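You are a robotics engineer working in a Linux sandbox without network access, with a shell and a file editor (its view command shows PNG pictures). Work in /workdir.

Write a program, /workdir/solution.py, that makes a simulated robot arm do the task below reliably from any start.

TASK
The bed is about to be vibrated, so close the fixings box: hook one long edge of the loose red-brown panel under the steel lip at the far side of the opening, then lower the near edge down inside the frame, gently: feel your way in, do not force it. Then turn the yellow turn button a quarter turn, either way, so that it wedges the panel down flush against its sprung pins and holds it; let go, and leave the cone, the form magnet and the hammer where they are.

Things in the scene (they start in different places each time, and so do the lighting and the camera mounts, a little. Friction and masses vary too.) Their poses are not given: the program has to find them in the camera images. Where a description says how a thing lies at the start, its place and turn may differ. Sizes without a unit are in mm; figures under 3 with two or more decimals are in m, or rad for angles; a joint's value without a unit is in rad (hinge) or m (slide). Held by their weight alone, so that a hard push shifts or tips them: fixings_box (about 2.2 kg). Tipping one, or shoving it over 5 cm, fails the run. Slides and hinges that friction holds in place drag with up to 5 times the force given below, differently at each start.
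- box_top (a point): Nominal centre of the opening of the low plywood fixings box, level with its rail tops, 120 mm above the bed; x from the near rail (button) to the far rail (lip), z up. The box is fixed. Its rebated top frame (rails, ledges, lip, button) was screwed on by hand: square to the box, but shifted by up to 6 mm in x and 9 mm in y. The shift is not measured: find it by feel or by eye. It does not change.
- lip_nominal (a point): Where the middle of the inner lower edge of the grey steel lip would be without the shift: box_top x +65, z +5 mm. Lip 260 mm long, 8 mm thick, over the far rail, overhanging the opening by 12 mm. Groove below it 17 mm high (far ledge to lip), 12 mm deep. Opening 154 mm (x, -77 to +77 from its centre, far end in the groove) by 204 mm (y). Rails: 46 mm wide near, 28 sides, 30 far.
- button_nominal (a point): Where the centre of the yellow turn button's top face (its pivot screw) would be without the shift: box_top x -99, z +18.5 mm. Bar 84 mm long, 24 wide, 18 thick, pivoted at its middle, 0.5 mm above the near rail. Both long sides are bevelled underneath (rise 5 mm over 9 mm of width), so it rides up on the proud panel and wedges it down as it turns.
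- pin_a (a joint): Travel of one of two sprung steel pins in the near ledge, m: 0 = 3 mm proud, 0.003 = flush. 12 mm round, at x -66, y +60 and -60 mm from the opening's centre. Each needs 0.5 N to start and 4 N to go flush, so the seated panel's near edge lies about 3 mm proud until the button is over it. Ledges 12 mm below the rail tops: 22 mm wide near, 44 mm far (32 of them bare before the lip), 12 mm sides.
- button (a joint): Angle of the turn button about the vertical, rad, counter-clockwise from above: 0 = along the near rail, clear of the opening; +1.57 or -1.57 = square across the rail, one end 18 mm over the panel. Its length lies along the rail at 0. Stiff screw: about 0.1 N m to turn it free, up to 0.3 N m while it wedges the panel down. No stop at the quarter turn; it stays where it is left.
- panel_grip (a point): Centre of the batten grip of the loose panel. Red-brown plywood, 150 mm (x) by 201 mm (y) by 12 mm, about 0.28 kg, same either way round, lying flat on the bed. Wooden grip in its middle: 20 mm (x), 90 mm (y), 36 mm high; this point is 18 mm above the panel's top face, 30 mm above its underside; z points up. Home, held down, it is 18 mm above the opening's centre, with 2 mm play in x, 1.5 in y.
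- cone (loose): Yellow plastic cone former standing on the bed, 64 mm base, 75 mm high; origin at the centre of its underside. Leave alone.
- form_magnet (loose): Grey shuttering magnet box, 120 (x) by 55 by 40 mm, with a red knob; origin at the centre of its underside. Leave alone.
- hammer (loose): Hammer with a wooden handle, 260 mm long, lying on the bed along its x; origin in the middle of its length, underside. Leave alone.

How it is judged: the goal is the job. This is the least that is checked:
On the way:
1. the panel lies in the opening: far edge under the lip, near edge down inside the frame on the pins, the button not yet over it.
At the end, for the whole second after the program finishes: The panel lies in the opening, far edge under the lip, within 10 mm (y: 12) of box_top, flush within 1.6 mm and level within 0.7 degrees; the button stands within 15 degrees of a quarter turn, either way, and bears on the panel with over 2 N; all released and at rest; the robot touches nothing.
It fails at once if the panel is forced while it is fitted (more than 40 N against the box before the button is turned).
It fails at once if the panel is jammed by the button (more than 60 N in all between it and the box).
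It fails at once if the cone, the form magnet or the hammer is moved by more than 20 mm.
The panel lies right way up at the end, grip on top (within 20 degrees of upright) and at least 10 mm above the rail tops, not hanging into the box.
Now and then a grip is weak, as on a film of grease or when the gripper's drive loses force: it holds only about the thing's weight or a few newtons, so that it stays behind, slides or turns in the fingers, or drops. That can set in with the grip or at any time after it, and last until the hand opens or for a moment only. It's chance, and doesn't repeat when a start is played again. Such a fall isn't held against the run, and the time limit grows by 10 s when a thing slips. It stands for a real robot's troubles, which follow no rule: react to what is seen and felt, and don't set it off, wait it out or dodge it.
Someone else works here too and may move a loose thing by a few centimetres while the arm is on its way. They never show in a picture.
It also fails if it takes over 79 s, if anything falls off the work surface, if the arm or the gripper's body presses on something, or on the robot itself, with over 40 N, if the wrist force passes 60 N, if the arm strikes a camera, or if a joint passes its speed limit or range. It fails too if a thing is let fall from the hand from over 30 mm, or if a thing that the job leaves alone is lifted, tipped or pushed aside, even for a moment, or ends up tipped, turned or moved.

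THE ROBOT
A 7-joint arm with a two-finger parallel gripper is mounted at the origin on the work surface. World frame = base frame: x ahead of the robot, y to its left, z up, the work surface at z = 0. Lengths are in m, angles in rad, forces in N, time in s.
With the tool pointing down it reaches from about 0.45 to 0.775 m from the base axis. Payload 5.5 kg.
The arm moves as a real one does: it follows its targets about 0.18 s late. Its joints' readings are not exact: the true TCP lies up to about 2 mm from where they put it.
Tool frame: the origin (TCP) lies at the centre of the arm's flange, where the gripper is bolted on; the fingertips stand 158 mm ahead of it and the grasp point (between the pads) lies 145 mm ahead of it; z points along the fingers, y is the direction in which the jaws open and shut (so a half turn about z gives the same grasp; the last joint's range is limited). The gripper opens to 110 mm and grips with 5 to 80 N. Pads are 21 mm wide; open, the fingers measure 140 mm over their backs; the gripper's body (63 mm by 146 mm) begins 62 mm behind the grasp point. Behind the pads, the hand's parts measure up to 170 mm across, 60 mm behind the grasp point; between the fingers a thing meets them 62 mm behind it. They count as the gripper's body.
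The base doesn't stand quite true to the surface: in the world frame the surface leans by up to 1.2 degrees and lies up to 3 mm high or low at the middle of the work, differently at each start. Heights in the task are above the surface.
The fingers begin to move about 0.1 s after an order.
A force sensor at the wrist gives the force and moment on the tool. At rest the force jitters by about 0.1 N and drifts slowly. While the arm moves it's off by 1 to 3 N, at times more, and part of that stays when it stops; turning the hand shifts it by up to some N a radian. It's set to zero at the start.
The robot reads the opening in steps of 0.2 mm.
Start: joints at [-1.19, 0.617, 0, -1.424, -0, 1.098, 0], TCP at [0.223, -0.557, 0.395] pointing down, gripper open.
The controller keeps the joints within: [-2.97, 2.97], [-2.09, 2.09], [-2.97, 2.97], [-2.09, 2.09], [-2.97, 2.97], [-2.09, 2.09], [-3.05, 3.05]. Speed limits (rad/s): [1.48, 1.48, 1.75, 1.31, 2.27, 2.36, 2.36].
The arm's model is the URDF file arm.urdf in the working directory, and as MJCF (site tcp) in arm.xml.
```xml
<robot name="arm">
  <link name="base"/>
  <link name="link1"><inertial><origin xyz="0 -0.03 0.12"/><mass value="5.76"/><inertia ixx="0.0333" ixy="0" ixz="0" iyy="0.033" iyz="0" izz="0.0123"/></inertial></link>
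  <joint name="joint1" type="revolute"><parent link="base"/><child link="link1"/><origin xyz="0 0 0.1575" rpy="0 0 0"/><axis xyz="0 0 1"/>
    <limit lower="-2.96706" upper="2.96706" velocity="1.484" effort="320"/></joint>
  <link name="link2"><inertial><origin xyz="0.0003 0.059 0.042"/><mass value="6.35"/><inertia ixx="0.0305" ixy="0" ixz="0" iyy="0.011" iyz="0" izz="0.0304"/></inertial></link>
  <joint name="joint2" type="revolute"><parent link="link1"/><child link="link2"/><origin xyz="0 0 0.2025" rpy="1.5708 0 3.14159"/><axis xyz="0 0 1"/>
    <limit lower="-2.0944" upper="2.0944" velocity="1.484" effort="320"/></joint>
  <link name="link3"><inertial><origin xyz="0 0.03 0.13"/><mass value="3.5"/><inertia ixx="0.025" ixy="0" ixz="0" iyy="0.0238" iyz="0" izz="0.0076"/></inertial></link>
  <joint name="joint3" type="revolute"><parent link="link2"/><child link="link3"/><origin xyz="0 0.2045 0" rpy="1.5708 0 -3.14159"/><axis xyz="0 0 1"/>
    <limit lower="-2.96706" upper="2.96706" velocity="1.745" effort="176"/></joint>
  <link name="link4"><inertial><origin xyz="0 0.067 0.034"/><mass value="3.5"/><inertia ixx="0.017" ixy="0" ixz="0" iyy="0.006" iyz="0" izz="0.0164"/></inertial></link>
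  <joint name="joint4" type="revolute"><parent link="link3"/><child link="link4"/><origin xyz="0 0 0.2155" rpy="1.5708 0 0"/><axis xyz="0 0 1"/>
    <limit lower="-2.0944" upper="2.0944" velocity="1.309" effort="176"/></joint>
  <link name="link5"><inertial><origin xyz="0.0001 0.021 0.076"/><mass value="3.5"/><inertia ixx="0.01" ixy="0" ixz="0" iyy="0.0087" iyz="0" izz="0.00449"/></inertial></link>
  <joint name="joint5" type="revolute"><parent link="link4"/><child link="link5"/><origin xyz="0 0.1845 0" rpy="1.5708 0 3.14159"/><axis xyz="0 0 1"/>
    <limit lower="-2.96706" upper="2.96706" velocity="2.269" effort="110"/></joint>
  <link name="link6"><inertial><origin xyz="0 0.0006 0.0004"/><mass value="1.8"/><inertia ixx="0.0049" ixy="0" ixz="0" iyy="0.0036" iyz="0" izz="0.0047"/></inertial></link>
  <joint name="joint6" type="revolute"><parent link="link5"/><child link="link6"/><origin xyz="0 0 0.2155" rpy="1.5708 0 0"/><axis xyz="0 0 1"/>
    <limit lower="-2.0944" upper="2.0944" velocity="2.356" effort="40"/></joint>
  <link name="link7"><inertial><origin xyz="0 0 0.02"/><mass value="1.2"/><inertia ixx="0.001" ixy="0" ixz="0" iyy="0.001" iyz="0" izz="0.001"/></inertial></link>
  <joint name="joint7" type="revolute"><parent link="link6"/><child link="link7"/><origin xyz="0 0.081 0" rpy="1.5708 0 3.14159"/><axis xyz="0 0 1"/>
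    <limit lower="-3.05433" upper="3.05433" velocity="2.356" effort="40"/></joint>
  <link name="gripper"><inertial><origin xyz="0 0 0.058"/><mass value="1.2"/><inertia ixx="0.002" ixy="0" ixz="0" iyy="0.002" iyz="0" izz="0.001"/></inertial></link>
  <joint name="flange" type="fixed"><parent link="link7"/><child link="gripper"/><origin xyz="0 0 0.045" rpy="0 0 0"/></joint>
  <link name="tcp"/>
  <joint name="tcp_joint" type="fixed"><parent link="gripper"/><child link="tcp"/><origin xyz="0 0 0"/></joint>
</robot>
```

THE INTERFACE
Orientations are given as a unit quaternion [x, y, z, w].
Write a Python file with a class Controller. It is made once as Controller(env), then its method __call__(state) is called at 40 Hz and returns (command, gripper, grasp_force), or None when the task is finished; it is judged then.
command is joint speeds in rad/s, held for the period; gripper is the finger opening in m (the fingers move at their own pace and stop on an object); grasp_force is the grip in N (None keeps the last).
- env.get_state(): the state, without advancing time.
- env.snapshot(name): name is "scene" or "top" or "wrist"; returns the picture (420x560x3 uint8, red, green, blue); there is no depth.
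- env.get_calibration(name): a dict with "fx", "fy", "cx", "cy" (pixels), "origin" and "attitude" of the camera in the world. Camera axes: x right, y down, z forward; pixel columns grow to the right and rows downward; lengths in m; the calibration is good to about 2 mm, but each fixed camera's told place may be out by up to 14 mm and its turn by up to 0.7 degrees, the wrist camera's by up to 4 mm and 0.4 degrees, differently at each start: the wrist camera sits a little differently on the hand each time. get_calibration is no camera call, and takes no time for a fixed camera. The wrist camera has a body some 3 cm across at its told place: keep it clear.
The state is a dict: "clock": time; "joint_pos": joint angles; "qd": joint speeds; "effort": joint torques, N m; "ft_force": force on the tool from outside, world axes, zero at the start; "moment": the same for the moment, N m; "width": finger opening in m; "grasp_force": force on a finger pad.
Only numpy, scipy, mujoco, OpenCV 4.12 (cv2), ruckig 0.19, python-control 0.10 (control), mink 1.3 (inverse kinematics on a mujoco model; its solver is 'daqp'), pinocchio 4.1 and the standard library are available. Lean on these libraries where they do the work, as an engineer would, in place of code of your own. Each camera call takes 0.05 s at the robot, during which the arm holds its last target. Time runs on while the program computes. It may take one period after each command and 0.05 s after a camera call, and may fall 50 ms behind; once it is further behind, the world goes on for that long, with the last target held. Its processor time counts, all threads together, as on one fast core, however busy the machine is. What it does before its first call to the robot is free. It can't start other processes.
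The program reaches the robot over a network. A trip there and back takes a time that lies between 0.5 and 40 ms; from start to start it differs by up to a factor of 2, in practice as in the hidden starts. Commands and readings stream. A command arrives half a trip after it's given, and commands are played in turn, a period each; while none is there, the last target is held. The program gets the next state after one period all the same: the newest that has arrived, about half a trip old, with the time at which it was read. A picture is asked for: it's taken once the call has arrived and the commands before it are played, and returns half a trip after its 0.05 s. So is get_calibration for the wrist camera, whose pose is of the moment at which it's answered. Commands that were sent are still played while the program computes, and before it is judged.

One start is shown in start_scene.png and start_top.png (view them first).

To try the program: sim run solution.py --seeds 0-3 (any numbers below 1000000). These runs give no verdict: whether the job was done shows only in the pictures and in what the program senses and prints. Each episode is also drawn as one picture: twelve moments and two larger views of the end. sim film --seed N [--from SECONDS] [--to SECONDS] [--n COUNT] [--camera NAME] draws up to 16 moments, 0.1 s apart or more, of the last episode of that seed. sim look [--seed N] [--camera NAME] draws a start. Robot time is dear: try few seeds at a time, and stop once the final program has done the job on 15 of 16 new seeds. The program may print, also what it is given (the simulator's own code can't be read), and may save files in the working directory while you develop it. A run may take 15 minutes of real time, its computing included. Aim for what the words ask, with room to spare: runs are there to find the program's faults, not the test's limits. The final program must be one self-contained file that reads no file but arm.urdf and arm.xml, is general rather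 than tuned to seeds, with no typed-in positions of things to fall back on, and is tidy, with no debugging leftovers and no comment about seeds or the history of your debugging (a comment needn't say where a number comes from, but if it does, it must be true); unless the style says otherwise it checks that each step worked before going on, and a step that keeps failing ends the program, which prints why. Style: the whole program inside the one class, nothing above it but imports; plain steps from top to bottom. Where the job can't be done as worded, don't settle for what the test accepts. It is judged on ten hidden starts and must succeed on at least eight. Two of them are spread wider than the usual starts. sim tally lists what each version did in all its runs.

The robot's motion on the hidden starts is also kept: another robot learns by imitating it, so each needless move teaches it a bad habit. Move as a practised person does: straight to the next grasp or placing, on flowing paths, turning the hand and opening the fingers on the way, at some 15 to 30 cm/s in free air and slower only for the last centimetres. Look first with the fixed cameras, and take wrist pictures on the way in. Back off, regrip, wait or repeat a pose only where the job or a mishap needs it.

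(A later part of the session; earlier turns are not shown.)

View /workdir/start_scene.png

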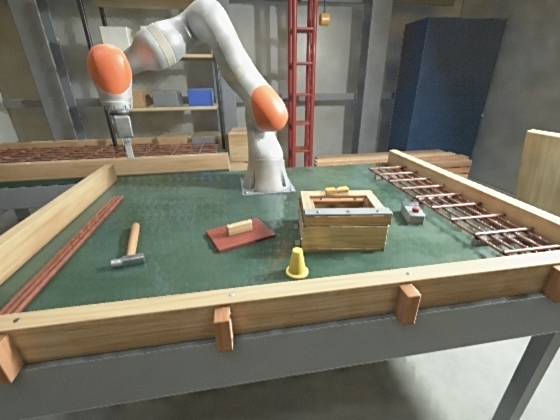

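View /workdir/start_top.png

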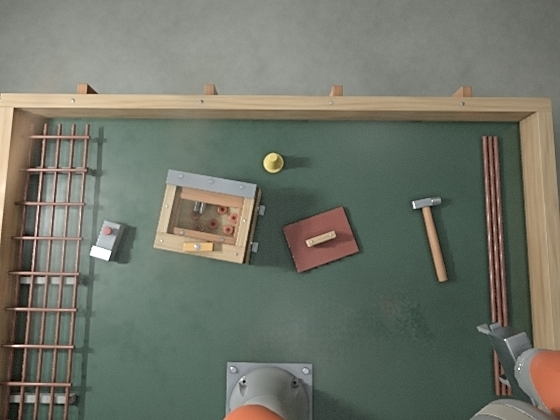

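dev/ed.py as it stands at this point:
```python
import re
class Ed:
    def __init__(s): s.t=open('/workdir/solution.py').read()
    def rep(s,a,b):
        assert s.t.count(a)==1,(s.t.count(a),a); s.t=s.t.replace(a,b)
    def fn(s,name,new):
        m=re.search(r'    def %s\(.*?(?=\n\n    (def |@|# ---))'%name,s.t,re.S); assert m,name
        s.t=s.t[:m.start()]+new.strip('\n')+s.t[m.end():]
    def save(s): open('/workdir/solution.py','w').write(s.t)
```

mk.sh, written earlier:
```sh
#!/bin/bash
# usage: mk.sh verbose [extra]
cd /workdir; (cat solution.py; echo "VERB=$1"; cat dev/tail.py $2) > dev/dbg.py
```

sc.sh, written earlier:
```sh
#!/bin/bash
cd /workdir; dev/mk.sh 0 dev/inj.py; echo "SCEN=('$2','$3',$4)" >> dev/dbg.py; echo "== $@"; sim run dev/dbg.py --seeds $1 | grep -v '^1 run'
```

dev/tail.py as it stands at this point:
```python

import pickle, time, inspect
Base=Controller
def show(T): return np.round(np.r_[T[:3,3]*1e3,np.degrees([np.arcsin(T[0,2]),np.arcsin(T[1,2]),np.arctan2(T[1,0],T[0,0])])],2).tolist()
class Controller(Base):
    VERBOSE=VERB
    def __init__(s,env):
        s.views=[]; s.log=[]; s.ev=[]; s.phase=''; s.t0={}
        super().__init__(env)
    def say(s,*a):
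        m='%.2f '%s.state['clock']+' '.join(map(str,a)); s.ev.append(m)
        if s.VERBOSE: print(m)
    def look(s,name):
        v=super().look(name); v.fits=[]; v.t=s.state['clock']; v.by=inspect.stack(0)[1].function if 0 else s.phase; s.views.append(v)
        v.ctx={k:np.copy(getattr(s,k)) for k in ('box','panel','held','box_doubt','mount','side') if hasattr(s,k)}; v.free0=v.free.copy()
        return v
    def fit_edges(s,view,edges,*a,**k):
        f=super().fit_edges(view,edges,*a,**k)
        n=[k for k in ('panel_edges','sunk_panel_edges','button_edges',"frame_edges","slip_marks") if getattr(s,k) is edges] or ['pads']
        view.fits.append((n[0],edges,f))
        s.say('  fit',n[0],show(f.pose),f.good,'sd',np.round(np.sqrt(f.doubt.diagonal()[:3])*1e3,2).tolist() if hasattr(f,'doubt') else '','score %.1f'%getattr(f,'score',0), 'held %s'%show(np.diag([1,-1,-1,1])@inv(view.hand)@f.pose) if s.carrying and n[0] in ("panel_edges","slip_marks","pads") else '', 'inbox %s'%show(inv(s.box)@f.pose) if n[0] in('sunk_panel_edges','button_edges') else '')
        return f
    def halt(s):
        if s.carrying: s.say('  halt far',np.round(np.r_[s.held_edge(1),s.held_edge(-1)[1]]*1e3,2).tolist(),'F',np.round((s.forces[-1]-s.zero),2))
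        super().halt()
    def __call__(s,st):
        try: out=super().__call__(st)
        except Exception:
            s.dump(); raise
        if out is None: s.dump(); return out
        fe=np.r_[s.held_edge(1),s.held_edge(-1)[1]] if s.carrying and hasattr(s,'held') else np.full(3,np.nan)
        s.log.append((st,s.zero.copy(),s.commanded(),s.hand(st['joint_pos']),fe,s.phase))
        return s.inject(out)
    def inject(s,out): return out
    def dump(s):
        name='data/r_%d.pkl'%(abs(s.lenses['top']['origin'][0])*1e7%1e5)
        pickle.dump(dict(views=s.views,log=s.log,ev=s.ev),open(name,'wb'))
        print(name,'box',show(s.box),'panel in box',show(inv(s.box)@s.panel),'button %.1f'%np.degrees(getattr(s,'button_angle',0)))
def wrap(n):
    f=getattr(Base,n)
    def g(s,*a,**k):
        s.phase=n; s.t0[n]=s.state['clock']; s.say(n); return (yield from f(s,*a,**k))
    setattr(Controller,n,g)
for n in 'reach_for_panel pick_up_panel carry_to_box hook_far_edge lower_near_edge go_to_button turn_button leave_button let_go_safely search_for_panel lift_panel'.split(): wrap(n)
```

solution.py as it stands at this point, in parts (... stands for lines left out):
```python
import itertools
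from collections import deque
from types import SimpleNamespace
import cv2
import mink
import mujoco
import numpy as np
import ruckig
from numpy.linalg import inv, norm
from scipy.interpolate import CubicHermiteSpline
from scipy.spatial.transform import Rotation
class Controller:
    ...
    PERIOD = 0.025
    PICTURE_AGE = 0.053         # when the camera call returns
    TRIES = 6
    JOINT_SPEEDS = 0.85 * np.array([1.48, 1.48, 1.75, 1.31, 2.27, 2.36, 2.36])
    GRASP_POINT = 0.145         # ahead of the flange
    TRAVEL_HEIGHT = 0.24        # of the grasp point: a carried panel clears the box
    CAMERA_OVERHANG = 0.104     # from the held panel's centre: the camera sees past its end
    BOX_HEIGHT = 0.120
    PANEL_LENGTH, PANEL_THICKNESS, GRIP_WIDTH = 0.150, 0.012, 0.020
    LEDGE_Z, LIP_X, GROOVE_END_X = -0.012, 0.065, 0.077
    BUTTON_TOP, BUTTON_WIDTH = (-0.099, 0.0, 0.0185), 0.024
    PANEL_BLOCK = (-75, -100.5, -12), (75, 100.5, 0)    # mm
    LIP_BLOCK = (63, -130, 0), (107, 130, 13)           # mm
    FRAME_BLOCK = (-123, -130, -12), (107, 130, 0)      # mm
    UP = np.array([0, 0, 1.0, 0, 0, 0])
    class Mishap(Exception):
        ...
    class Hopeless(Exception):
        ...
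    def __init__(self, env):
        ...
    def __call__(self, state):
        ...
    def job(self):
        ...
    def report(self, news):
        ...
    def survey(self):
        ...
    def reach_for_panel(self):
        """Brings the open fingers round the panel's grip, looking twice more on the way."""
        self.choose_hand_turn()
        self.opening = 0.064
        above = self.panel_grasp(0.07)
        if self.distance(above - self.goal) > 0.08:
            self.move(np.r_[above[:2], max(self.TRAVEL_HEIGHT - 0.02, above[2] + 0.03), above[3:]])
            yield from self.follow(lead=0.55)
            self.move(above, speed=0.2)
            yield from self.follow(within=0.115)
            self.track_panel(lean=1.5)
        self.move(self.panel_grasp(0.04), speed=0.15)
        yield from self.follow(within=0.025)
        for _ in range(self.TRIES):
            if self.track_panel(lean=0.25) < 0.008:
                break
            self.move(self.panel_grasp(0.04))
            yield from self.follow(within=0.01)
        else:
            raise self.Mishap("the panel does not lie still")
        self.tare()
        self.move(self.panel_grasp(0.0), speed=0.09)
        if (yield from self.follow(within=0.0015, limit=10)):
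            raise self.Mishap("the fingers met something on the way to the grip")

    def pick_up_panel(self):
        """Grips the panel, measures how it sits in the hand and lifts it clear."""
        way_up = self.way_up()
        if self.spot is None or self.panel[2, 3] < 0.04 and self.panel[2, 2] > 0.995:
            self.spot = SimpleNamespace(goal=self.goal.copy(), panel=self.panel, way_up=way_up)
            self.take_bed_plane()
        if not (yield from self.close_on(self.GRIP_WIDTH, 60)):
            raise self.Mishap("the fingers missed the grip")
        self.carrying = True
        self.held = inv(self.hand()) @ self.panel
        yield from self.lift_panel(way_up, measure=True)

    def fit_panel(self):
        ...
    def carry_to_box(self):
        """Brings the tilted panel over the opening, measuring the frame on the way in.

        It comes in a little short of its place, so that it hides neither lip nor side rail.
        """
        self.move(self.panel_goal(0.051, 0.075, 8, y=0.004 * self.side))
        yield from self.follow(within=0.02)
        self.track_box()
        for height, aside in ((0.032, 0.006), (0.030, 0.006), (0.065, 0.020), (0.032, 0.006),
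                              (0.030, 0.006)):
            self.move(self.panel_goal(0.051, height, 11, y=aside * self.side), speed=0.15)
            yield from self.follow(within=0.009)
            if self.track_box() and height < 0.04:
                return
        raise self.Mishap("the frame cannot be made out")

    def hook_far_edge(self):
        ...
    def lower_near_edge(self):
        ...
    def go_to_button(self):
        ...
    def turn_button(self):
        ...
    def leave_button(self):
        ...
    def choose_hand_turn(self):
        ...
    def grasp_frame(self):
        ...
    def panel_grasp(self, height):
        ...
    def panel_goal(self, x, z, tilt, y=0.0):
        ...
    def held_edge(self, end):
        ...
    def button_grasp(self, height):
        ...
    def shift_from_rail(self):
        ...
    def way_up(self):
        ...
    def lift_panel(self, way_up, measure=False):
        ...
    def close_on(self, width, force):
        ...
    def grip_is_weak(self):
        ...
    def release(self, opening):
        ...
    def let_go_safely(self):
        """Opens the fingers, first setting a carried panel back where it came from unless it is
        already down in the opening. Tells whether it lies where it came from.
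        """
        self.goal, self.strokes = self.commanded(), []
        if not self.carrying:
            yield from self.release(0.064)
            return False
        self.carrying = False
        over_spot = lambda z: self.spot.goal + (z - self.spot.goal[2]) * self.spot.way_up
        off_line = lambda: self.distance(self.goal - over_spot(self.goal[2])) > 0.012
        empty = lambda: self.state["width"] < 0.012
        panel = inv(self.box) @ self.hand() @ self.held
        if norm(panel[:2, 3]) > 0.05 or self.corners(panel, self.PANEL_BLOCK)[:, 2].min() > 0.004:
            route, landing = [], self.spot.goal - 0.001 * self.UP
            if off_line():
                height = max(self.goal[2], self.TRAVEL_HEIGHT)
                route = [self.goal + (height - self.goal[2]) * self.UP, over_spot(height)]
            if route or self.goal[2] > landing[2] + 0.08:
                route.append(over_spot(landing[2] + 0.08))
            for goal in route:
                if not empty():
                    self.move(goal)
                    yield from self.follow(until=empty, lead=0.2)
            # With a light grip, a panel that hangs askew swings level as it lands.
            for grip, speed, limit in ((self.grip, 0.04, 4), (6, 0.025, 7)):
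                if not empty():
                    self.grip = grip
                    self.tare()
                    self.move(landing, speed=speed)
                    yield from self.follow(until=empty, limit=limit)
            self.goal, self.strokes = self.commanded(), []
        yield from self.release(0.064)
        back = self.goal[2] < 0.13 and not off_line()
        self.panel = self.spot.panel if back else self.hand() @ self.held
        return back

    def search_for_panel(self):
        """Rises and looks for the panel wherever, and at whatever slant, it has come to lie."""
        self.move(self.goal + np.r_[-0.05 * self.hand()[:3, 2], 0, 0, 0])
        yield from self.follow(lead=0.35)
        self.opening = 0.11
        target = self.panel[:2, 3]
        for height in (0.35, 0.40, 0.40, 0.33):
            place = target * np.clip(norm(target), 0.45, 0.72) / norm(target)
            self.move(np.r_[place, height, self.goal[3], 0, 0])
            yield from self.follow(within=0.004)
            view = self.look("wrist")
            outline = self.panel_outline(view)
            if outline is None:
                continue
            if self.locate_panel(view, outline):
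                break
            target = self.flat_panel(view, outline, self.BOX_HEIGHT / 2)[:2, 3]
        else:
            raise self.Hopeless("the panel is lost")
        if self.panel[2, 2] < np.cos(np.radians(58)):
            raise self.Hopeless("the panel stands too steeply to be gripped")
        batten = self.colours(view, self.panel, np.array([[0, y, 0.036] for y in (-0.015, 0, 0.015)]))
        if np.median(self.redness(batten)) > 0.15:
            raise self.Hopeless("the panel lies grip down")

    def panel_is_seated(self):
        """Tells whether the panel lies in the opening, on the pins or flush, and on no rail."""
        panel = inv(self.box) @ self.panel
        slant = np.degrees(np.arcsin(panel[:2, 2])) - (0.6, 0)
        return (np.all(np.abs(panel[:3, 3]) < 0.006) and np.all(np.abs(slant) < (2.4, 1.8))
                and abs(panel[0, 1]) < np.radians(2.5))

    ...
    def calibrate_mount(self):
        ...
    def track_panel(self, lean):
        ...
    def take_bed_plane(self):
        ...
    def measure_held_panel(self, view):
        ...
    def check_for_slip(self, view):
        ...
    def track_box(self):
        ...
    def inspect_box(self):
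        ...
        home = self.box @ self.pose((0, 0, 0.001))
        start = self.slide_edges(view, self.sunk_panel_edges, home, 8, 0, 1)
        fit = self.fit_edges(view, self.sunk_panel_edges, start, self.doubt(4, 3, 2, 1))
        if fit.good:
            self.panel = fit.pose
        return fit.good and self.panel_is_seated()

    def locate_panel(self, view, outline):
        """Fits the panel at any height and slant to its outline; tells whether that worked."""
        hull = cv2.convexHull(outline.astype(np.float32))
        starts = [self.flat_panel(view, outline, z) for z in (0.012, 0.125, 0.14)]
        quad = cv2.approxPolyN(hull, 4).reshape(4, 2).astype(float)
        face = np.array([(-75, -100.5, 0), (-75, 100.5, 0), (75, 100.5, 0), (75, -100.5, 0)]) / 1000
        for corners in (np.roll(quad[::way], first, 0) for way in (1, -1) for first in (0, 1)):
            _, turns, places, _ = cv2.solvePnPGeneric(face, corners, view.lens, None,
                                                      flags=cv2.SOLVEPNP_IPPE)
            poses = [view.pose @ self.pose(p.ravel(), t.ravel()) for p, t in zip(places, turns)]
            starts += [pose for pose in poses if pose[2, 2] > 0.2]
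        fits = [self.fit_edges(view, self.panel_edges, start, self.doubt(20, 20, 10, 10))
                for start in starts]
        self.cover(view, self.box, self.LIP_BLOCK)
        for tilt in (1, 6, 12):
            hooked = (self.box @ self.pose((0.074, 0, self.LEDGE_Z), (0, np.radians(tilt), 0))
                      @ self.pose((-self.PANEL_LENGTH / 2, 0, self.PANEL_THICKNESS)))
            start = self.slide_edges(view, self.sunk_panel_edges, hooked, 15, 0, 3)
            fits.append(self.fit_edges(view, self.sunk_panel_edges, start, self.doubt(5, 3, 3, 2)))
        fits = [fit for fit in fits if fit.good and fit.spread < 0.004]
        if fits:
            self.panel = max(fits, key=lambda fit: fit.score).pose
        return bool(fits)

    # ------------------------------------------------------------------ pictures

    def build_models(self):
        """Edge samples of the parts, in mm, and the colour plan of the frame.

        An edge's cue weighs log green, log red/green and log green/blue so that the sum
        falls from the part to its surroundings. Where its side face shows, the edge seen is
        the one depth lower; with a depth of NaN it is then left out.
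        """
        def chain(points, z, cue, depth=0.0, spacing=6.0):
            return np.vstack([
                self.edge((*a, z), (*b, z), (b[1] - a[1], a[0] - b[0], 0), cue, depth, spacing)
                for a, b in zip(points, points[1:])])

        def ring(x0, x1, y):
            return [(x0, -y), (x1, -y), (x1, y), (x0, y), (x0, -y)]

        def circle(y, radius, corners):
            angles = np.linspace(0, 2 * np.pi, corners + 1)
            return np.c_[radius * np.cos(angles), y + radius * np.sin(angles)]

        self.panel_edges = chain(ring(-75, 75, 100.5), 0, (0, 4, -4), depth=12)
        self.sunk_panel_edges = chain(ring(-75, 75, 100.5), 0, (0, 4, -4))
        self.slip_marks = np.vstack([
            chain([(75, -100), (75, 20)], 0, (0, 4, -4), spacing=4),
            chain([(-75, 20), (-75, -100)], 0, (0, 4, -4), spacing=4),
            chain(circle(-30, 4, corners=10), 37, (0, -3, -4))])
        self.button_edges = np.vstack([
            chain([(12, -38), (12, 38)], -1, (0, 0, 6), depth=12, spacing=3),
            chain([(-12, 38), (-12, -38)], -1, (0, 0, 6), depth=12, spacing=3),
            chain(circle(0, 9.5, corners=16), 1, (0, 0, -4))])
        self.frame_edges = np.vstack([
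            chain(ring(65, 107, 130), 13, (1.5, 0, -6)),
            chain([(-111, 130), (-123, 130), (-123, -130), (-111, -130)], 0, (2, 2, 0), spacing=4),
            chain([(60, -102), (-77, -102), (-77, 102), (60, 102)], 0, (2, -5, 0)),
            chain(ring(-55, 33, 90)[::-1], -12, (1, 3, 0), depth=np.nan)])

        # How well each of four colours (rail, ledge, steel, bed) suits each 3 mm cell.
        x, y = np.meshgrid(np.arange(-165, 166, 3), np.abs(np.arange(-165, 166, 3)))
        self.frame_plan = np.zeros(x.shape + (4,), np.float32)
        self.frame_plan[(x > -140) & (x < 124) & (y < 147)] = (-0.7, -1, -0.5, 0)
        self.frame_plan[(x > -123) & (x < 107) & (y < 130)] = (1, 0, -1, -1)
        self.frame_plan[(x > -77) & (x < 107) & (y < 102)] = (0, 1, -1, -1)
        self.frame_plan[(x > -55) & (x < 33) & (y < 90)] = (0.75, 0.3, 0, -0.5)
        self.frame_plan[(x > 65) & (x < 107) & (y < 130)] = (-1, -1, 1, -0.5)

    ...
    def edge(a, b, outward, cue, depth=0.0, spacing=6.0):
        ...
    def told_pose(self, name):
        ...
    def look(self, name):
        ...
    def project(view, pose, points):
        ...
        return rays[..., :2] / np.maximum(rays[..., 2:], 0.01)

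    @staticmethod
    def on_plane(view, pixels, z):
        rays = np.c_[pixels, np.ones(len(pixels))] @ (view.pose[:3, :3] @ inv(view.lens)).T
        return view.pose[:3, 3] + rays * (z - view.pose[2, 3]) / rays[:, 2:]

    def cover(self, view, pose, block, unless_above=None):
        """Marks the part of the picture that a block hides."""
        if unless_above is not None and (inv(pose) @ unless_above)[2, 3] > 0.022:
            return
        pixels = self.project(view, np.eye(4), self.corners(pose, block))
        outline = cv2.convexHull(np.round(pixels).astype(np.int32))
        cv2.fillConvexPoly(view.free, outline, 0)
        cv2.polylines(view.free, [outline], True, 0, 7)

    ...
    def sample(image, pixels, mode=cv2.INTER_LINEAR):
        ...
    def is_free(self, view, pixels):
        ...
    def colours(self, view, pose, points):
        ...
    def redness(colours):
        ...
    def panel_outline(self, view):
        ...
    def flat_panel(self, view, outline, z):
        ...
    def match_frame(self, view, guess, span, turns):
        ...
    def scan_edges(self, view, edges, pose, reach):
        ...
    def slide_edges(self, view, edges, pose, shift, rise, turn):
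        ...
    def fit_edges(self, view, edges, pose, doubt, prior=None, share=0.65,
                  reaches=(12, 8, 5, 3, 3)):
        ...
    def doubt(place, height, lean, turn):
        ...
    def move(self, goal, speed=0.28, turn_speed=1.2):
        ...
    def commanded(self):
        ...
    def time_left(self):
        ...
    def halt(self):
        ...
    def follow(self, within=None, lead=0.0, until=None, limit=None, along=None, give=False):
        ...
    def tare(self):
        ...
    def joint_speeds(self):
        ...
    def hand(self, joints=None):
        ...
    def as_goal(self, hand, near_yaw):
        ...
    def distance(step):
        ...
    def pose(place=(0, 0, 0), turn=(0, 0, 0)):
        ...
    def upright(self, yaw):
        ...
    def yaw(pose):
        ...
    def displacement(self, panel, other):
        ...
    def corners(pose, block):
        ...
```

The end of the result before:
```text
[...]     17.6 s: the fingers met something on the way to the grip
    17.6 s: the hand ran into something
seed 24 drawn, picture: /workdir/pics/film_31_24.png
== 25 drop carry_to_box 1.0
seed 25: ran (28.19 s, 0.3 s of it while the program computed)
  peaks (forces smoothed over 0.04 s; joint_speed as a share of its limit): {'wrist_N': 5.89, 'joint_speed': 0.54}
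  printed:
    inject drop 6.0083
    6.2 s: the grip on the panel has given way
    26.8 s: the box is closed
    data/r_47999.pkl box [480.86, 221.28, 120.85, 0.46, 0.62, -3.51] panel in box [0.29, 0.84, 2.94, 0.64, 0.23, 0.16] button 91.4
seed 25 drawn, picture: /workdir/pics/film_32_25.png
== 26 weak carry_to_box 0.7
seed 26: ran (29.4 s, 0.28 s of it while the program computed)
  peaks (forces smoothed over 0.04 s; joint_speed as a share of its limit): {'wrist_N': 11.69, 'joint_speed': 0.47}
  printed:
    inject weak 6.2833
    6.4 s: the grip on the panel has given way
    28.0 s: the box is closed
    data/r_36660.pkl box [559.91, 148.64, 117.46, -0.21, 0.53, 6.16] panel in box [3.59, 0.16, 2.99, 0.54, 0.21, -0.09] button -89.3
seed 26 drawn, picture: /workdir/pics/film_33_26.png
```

```bash
cd /workdir; sed -i 's/        s.log.append((st/        if len(s.log)%20==19 and getattr(s,"ti",0): s.dump(False)\n        s.log.append((st/; s/def dump(s):/def dump(s,say=True):/; s/        print(name,.box./        if say: print(name,"box"/' dev/tail.py; sed -i 's/if len(s.log)%20==19 and getattr(s,"ti",0)/if s.phase=="reach_for_panel" and getattr(s,"nv",0)!=len(s.views) and getattr(s,"ti",0)/; s/: s.dump(False)/: s.nv=len(s.views); s.dump(False)/' dev/tail.py; sim film --seed 24 --from 13 --to 17.6 --n 12 --camera wrist
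```

```text
picture: /workdir/pics/part_0_24.png
```

View /workdir/pics/part_0_24.png

```bash
cd /workdir; dev/mk.sh 1 dev/inj.py; echo "SCEN=('drop','lower_near_edge',0.1)" >> dev/dbg.py; sim run dev/dbg.py --seeds 24 | tail -32 | cut -c1-190; python dev/plot.py $(ls -t data/r_* | head -1) 2>/dev/null
```

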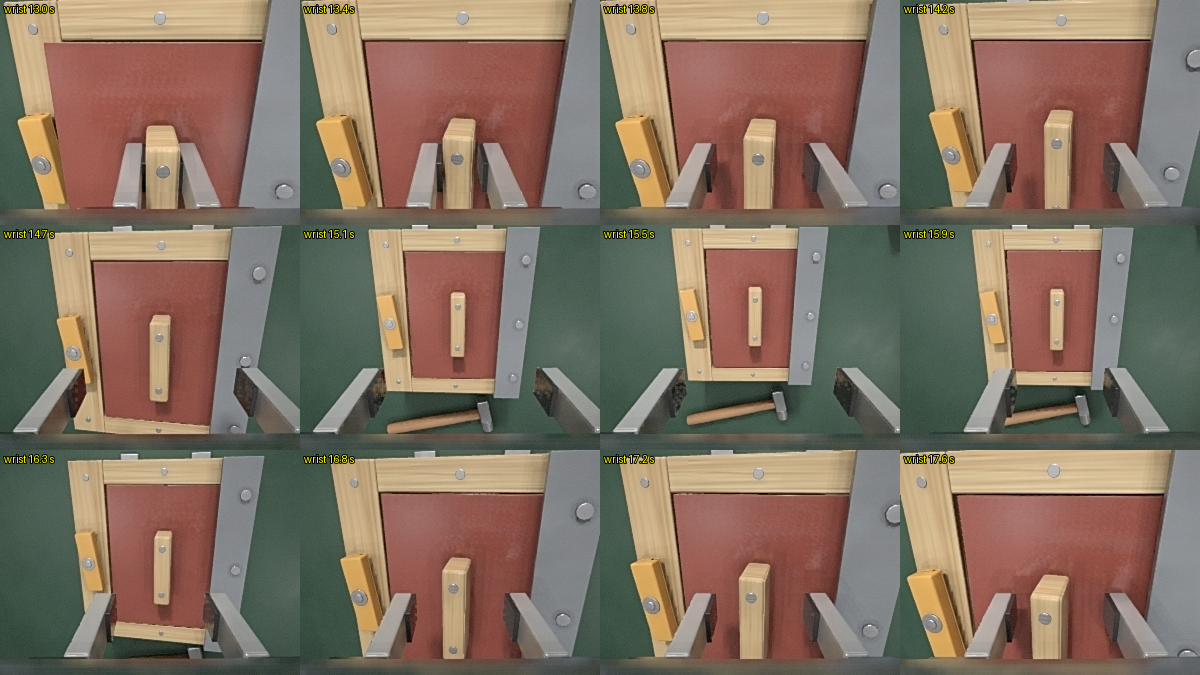

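```text
    12.38   fit slip_marks [478.41, -279.63, 178.79, 9.91, -0.72, -179.84] True sd [0.1, 0.35, 0.35] score 14.2 held [22.81, 0.02, -18.08, -0.29, 0.19, -89.89] 
    12.38   fit frame_edges [497.99, -262.0, 114.25, -0.74, -0.92, 0.32] True sd [0.61, 0.2, 0.94] score 8.4  
    12.91   fit slip_marks [477.2, -276.5, 171.81, 10.27, -0.79, -179.67] True sd [0.1, 0.34, 0.32] score 16.0 held [22.88, -0.03, -18.29, -0.18, 0.19, -89.89] 
    12.91   fit frame_edges [498.09, -262.2, 114.0, -0.72, -0.92, 0.32] True sd [0.53, 0.19, 0.86] score 8.3  
    12.91 hook_far_edge
    14.51   halt far [58.95, -9.85, 28.99] F [-0.52  0.66  2.74 -0.16  0.05 -0.02]
    16.28   halt far [78.77, -11.33, 19.91] F [-2.43 -0.39  0.6  -0.06  0.59  0.13]
    16.28 lower_near_edge
    inject drop 16.4083
    16.6 s: the grip on the panel has given way
    16.61 let_go_safely
    16.96 search_for_panel
    18.77   fit panel_edges [494.47, -271.2, 103.94, 0.1, -1.0, 0.38] True sd [0.41, 1.37, 1.14] score 21.9  
    18.77   fit panel_edges [493.96, -259.06, 114.83, 0.41, 6.98, 0.06] False sd [0.73, 0.67, 0.96] score 14.6  
    18.77   fit panel_edges [496.62, -259.83, 113.82, 1.59, 5.37, 1.35] False sd [0.78, 0.65, 1.26] score 13.4  
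    18.77   fit panel_edges [488.95, -238.23, 215.26, -51.33, 5.14, 92.99] False sd [0.63, 1.23, 1.09] score 8.0  
    18.77   fit panel_edges [513.83, -241.21, 199.27, 58.1, 5.65, 86.96] False sd [0.89, 1.91, 1.18] score 7.7  
    18.77   fit panel_edges [497.85, -260.42, 112.87, 12.64, -0.71, -179.39] True sd [0.48, 0.34, 1.45] score 22.0  
    18.77   fit panel_edges [491.09, -260.52, 112.31, -12.12, -0.92, -179.87] True sd [0.5, 0.4, 1.49] score 20.3  
    18.77   fit sunk_panel_edges [497.74, -260.87, 121.01, 0.04, 0.52, 0.52] True sd [0.67, 0.48, 2.1] score 17.1  inbox [-1.88, 1.43, 4.36, 0.77, 1.44, 0.19]
    18.77   fit sunk_panel_edges [498.95, -261.2, 124.88, 1.75, -1.94, 0.14] True sd [0.63, 0.36, 2.3] score 17.2  inbox [-0.62, 1.16, 8.22, 2.47, -1.04, -0.22]
    18.77   fit sunk_panel_edges [501.27, -261.5, 130.48, 11.71, -4.23, 0.66] True sd [0.32, 0.36, 2.7] score 13.3  inbox [1.77, 0.93, 13.8, 12.41, -3.4, 0.14]
    18.77 reach_for_panel
    19.56   fit panel_edges [500.09, -260.83, 117.3, 12.55, -0.4, -179.36] True sd [0.37, 0.33, 2.99] score 12.2  
    20.17   fit panel_edges [504.81, -260.8, 116.25, 12.55, -0.42, -179.72] True sd [2.3, 0.26, 7.95] score 7.5  
    20.9 s: the fingers met something on the way to the grip
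    20.94 let_go_safely
    20.97 search_for_panel
    21.0 s: the hand ran into something
    20.97 let_go_safely
seed 24 drawn, picture: /workdir/pics/film_34_24.png
1 run
```

```bash
cd /workdir; cat > dev/e10.py <<'E'
from ed import Ed
e=Ed()
e.fn('track_panel','''
    def track_panel(self, doubt):
        """Measures the lying panel afresh and returns how far that moved the grasp."""
        view = self.look("wrist")
        edges, shift, turn = self.panel_edges, 60, 12
        if not self.panel_is_on_bed():
            self.cover(view, self.box, self.LIP_BLOCK)
            edges, shift, turn = np.vstack([edges, self.batten_edges]), 9, 2
        start = self.slide_edges(view, edges, self.panel, shift, 0, turn)
        fit = self.fit_edges(view, edges, start, doubt)
        if not fit.good or fit.spread > 0.002:
            raise self.Mishap("the panel is not where it was")
        before = self.panel_grasp(0.0)
        self.panel = fit.pose
        return self.distance(self.panel_grasp(0.0) - before)
''')
e.rep("self.track_panel(lean=1.5)","self.track_panel(self.doubt(20, 8, 1.5, 5))")
e.rep("self.track_panel(lean=0.25)","self.track_panel(self.doubt(20, 2, 0.25, 5))")
e.rep("within=0.115","within=0.09")
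e.rep("within=0.025)\n        for _ in","within=0.03)\n        for _ in")
e.rep("self.panel_grasp(0.0), speed=0.09)","self.panel_grasp(0.0), speed=0.09 if self.panel_is_on_bed() else 0.02)")
e.rep("self.spot is None or self.panel[2, 3] < 0.04 and self.panel[2, 2] > 0.995","self.panel_is_on_bed()")
e.rep('''    def panel_is_seated''','''    def panel_is_on_bed(self):
        return self.panel[2, 3] < 0.035 and self.panel[2, 2] > np.cos(np.radians(5))

    def panel_is_seated''')
e.rep("def cover(self, view, pose, block, unless_above=None):","def cover(self, view, pose, block):")
e.rep('''        if unless_above is not None and (inv(pose) @ unless_above)[2, 3] > 0.022:
            return
''','')
e.fn('locate_panel','''
    def locate_panel(self, view, outline):
        """Fits the panel, at any height and slant, from several guesses; tells if one worked."""
        guesses = [self.flat_panel(view, outline, z) for z in (0.012, 0.125, 0.14)]
        guesses += [self.box @ self.hooked(0.075, self.LEDGE_Z, tilt) for tilt in (1, 5, 11)]
        hull = cv2.convexHull(outline.astype(np.float32))
        quad = cv2.approxPolyN(hull, 4).reshape(4, 2).astype(float)
        face = np.array([(-75, -100.5, 0), (-75, 100.5, 0), (75, 100.5, 0), (75, -100.5, 0)]) / 1000
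        for corners in (np.roll(quad[::way], first, 0) for way in (1, -1) for first in (0, 1)):
            _, turns, places, _ = cv2.solvePnPGeneric(face, corners, view.lens, None,
                                                      flags=cv2.SOLVEPNP_IPPE)
            poses = [view.pose @ self.pose(p.ravel(), t.ravel()) for p, t in zip(places, turns)]
            guesses += [pose for pose in poses if pose[2, 2] > 0.2]
        self.cover(view, self.box, self.LIP_BLOCK)
        fits = []
        for guess, rim in itertools.product(guesses, (self.panel_edges, self.sunk_panel_edges)):
            edges = np.vstack([rim, self.batten_edges])
            fit = self.fit_edges(view, edges, guess, self.doubt(10, 10, 6, 6))
            if fit.good and fit.spread < 0.003:
                fits.append(fit)
        if fits:
            self.panel = max(fits, key=lambda fit: fit.score).pose
        return bool(fits)
''')
e.fn('panel_goal','''
    def hooked(self, x, z, tilt, y=0.0):
        """The panel in the box's frame: its far edge has its top at x and its bottom at z, and its
        near edge is raised by tilt degrees."""
        tilt = np.radians(tilt)
        edge = self.pose((x - self.PANEL_THICKNESS * np.sin(tilt), y, z), (0, tilt, 0))
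        return edge @ self.pose((-self.PANEL_LENGTH / 2, 0, self.PANEL_THICKNESS))

    def panel_goal(self, x, z, tilt, y=0.0):
        """The hand goal that puts the held panel in a hooked() pose."""
        way_round = self.pose(turn=(0, 0, 0 if self.side > 0 else np.pi))
        panel = self.box @ self.hooked(x, z, tilt, y + self.y_trim) @ way_round
        return self.as_goal(panel @ inv(self.held), self.fit_yaw)
''')
e.rep('''        self.slip_marks = np''','''        self.batten_edges = chain(ring(-10, 10, 45), 35.5, (0, -4, 4), depth=35.5, spacing=4)
        self.slip_marks = np''')
e.rep('''        batten = self.colours(view, self.panel, np.array([[0, y, 0.036] for y in (-0.015, 0, 0.015)]))
        if np.median(self.redness(batten)) > 0.15:
            raise self.Hopeless("the panel lies grip down")
''','')
e.rep('"the panel is lost"','"the panel cannot be found lying grip up"')
e.save()
E
(cd dev; python e10.py); cat > dev/replay2.py <<'E'
import sys,pickle,glob,cv2,numpy as np,time
sys.path.insert(0,'.')
from solution import Controller as C
from numpy.linalg import inv
cv2.setNumThreads(1)
def show(T): return np.round(np.r_[T[:3,3]*1e3,np.degrees([np.arcsin(T[0,2]),np.arcsin(T[1,2]),np.arctan2(T[1,0],T[0,0])])],1).tolist()
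class R(C):
    def fit_edges(s,*a,**k): s.f=super().fit_edges(*a,**k); s.fs.append(s.f); return s.f
    def look(s,n): return s.v
c=R.__new__(R); c.build_models(); c.grip_yaw=0
for n in sorted(glob.glob('data/r_*')):
    D=pickle.load(open(n,'rb')); on=False
    for v in D['views']:
        v.free=v.free0.copy(); c.v=v; c.fs=[]; t=time.process_time()
        if v.by=='search_for_panel':
            c.box=v.ctx['box']; c.mount=v.ctx['mount']; o=c.panel_outline(v)
            if o is None: print(n,'none'); continue
            on=c.locate_panel(v,o); print(n,on,show(inv(c.box)@c.panel),c.panel_is_seated(),'%.0f ms'%(1e3*(time.process_time()-t)))
            for f in sorted([f for f in c.fs if f.good],key=lambda f:-f.score):
                if c.displacement(f.pose,c.panel)>.005 and c.displacement(f.pose@c.pose(turn=(0,0,np.pi)),c.panel)>.005: print('      rival',show(inv(c.box)@f.pose),'%.1f vs %.1f'%(f.score,max(g.score for g in c.fs if g.good))); break
            k=0
        elif on and v.by=='reach_for_panel':
            try: c.track_panel(c.doubt(20,8,1.5,5) if k==0 else c.doubt(20,2,.25,5)); print('    track',show(inv(c.box)@c.panel))
            except C.Mishap as m: print('    MISHAP',m)
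            k+=1
        else: on=False
E
OMP_NUM_THREADS=1 python dev/replay2.py
```

```text
data/r_22896.pkl True [-46.6, 270.9, -110.0, 0.3, -0.5, -171.1] False 70 ms
      rival [-47.2, 274.3, -111.3, 0.2, 1.1, -170.9] 28.0 vs 30.6
    track [-46.0, 271.5, -110.7, 0.2, -0.4, -171.0]
    track [-45.9, 271.6, -108.8, 0.2, -0.4, -171.0]
data/r_29451.pkl True [-0.1, 1.0, 9.5, 3.1, -2.0, -0.3] False 56 ms
      rival [1.2, 1.7, 3.2, 1.1, 2.5, 179.9] 23.0 vs 24.1
    track [0.8, 1.1, 8.8, 2.9, -1.6, -0.3]
    track [2.9, 1.0, 5.4, 2.8, -1.6, -0.7]
data/r_36275.pkl True [-20.7, 2.1, 20.4, 10.9, -4.0, -0.8] False 55 ms
    track [-20.9, 1.7, 19.4, 11.2, -3.7, -0.7]
    track [-20.3, 3.5, 19.2, 11.3, -3.7, -0.9]
data/r_47999.pkl True [6.7, -249.3, -106.3, 0.4, -0.5, 167.4] False 63 ms
    track [6.6, -247.7, -104.6, 0.3, -0.2, 167.6]
    track [6.9, -246.8, -106.2, 0.3, -0.3, 167.4]
data/r_77931.pkl True [-13.4, -0.3, 13.7, 11.8, 0.2, 0.2] False 58 ms
      rival [-12.6, -1.6, 17.0, 10.5, 0.4, 0.2] 14.4 vs 14.8
    track [-13.7, 1.0, 13.1, 12.1, 0.7, -0.0]
    MISHAP the panel is not where it was
```

```bash
cd /workdir; cat > dev/e11.py <<'E'
from ed import Ed
e=Ed()
e.rep('''        edges, shift, turn = self.panel_edges, 60, 12
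''','''        edges, shift, turn, share = self.panel_edges, 60, 12, 0.65
''')
e.rep("edges, shift, turn = np.vstack([edges, self.batten_edges]), 9, 2","edges, shift, turn, share = np.vstack([edges, self.batten_edges]), 9, 2, 0.45")
e.rep('''fit = self.fit_edges(view, edges, start, doubt)
        if not fit.good or fit.spread > 0.002''','''fit = self.fit_edges(view, edges, start, doubt, share=share)
        if not fit.good or fit.spread > 0.002''')
e.rep("self.doubt(10, 10, 6, 6))","self.doubt(10, 10, 6, 6), share=0.55)")
e.rep('''        already down in the opening. Tells whether it lies where it came from.
''','''        already down in the opening. Tells whether it is known where the panel then lies.
''')
e.rep('''        if norm(panel[:2, 3]) > 0.05 or self.corners(panel, self.PANEL_BLOCK)[:, 2].min() > 0.004:
''','''        lowest = self.corners(panel, self.PANEL_BLOCK)[:, 2].min()
        in_opening = norm(panel[:2, 3]) < 0.05 and lowest < 0.004
        if in_opening and self.held_edge(1)[0] > self.GROOVE_END_X - 0.003:
            yield from self.release(0.046)
            self.panel = self.box @ self.hooked(0.075, self.LEDGE_Z, 1)
            return True
        if not in_opening:
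''')
e.save()
E
(cd dev; python e11.py); OMP_NUM_THREADS=1 python dev/replay2.py | tail -4; dev/sc.sh 24 drop lower_near_edge 0.1; dev/sc.sh 27 drop hook_far_edge 2.5; dev/sc.sh 28 drop carry_to_box 1.3
```

```text
data/r_77931.pkl True [-13.4, -0.3, 13.7, 11.8, 0.2, 0.2] False 61 ms
      rival [-12.6, -1.6, 17.0, 10.5, 0.4, 0.2] 14.4 vs 14.8
    track [-13.7, 1.0, 13.1, 12.1, 0.7, -0.0]
    track [-13.6, 0.1, 13.5, 12.1, 0.7, 0.0]
== 24 drop lower_near_edge 0.1
seed 24: ran (26.59 s, 0.27 s of it while the program computed)
  peaks (forces smoothed over 0.04 s; joint_speed as a share of its limit): {'wrist_N': 8.82, 'joint_speed': 0.54}; upsets: ['panel was moved 35 mm at 3.2 s']
  printed:
    6.5 s: the panel has not come up squarely with the hand
    inject drop 18.3833
    18.6 s: the grip on the panel has given way
    25.3 s: the box is closed
    data/r_29451.pkl box [500.18, -261.87, 116.95, -0.8, -1.03, 0.36] panel in box [2.75, 0.29, 2.71, 0.05, -0.21, 0.02] button -91.1
seed 24 drawn, picture: /workdir/pics/film_35_24.png
== 27 drop hook_far_edge 2.5
seed 27: ran (22.31 s, 0.37 s of it while the program computed)
  peaks (forces smoothed over 0.04 s; joint_speed as a share of its limit): {'wrist_N': 6.0, 'joint_speed': 0.51}; upsets: ['panel was moved 32 mm at 3.1 s']
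  printed:
    inject drop 12.0333
    12.2 s: the grip on the panel has given way
    20.9 s: the box is closed
    data/r_82918.pkl box [494.25, -190.32, 120.33, -0.57, -0.58, -4.81] panel in box [2.92, 0.16, 2.9, -0.01, 0.3, 0.1] button -90.5
seed 27 drawn, picture: /workdir/pics/film_36_27.png
== 28 drop carry_to_box 1.3
seed 28: ran (28.63 s, 0.38 s of it while the program computed)
  peaks (forces smoothed over 0.04 s; joint_speed as a share of its limit): {'wrist_N': 5.35, 'joint_speed': 0.42}
  printed:
    inject drop 7.0333
    7.2 s: the grip on the panel has given way
    27.3 s: stopped, because the panel does not look flush under the button
    data/r_39323.pkl box [485.65, 273.43, 122.81, -0.47, 0.08, -12.99] panel in box [1.27, 1.22, 3.65, 0.43, 1.88, -0.83] button 90.0
seed 28 drawn, picture: /workdir/pics/film_37_28.png
```

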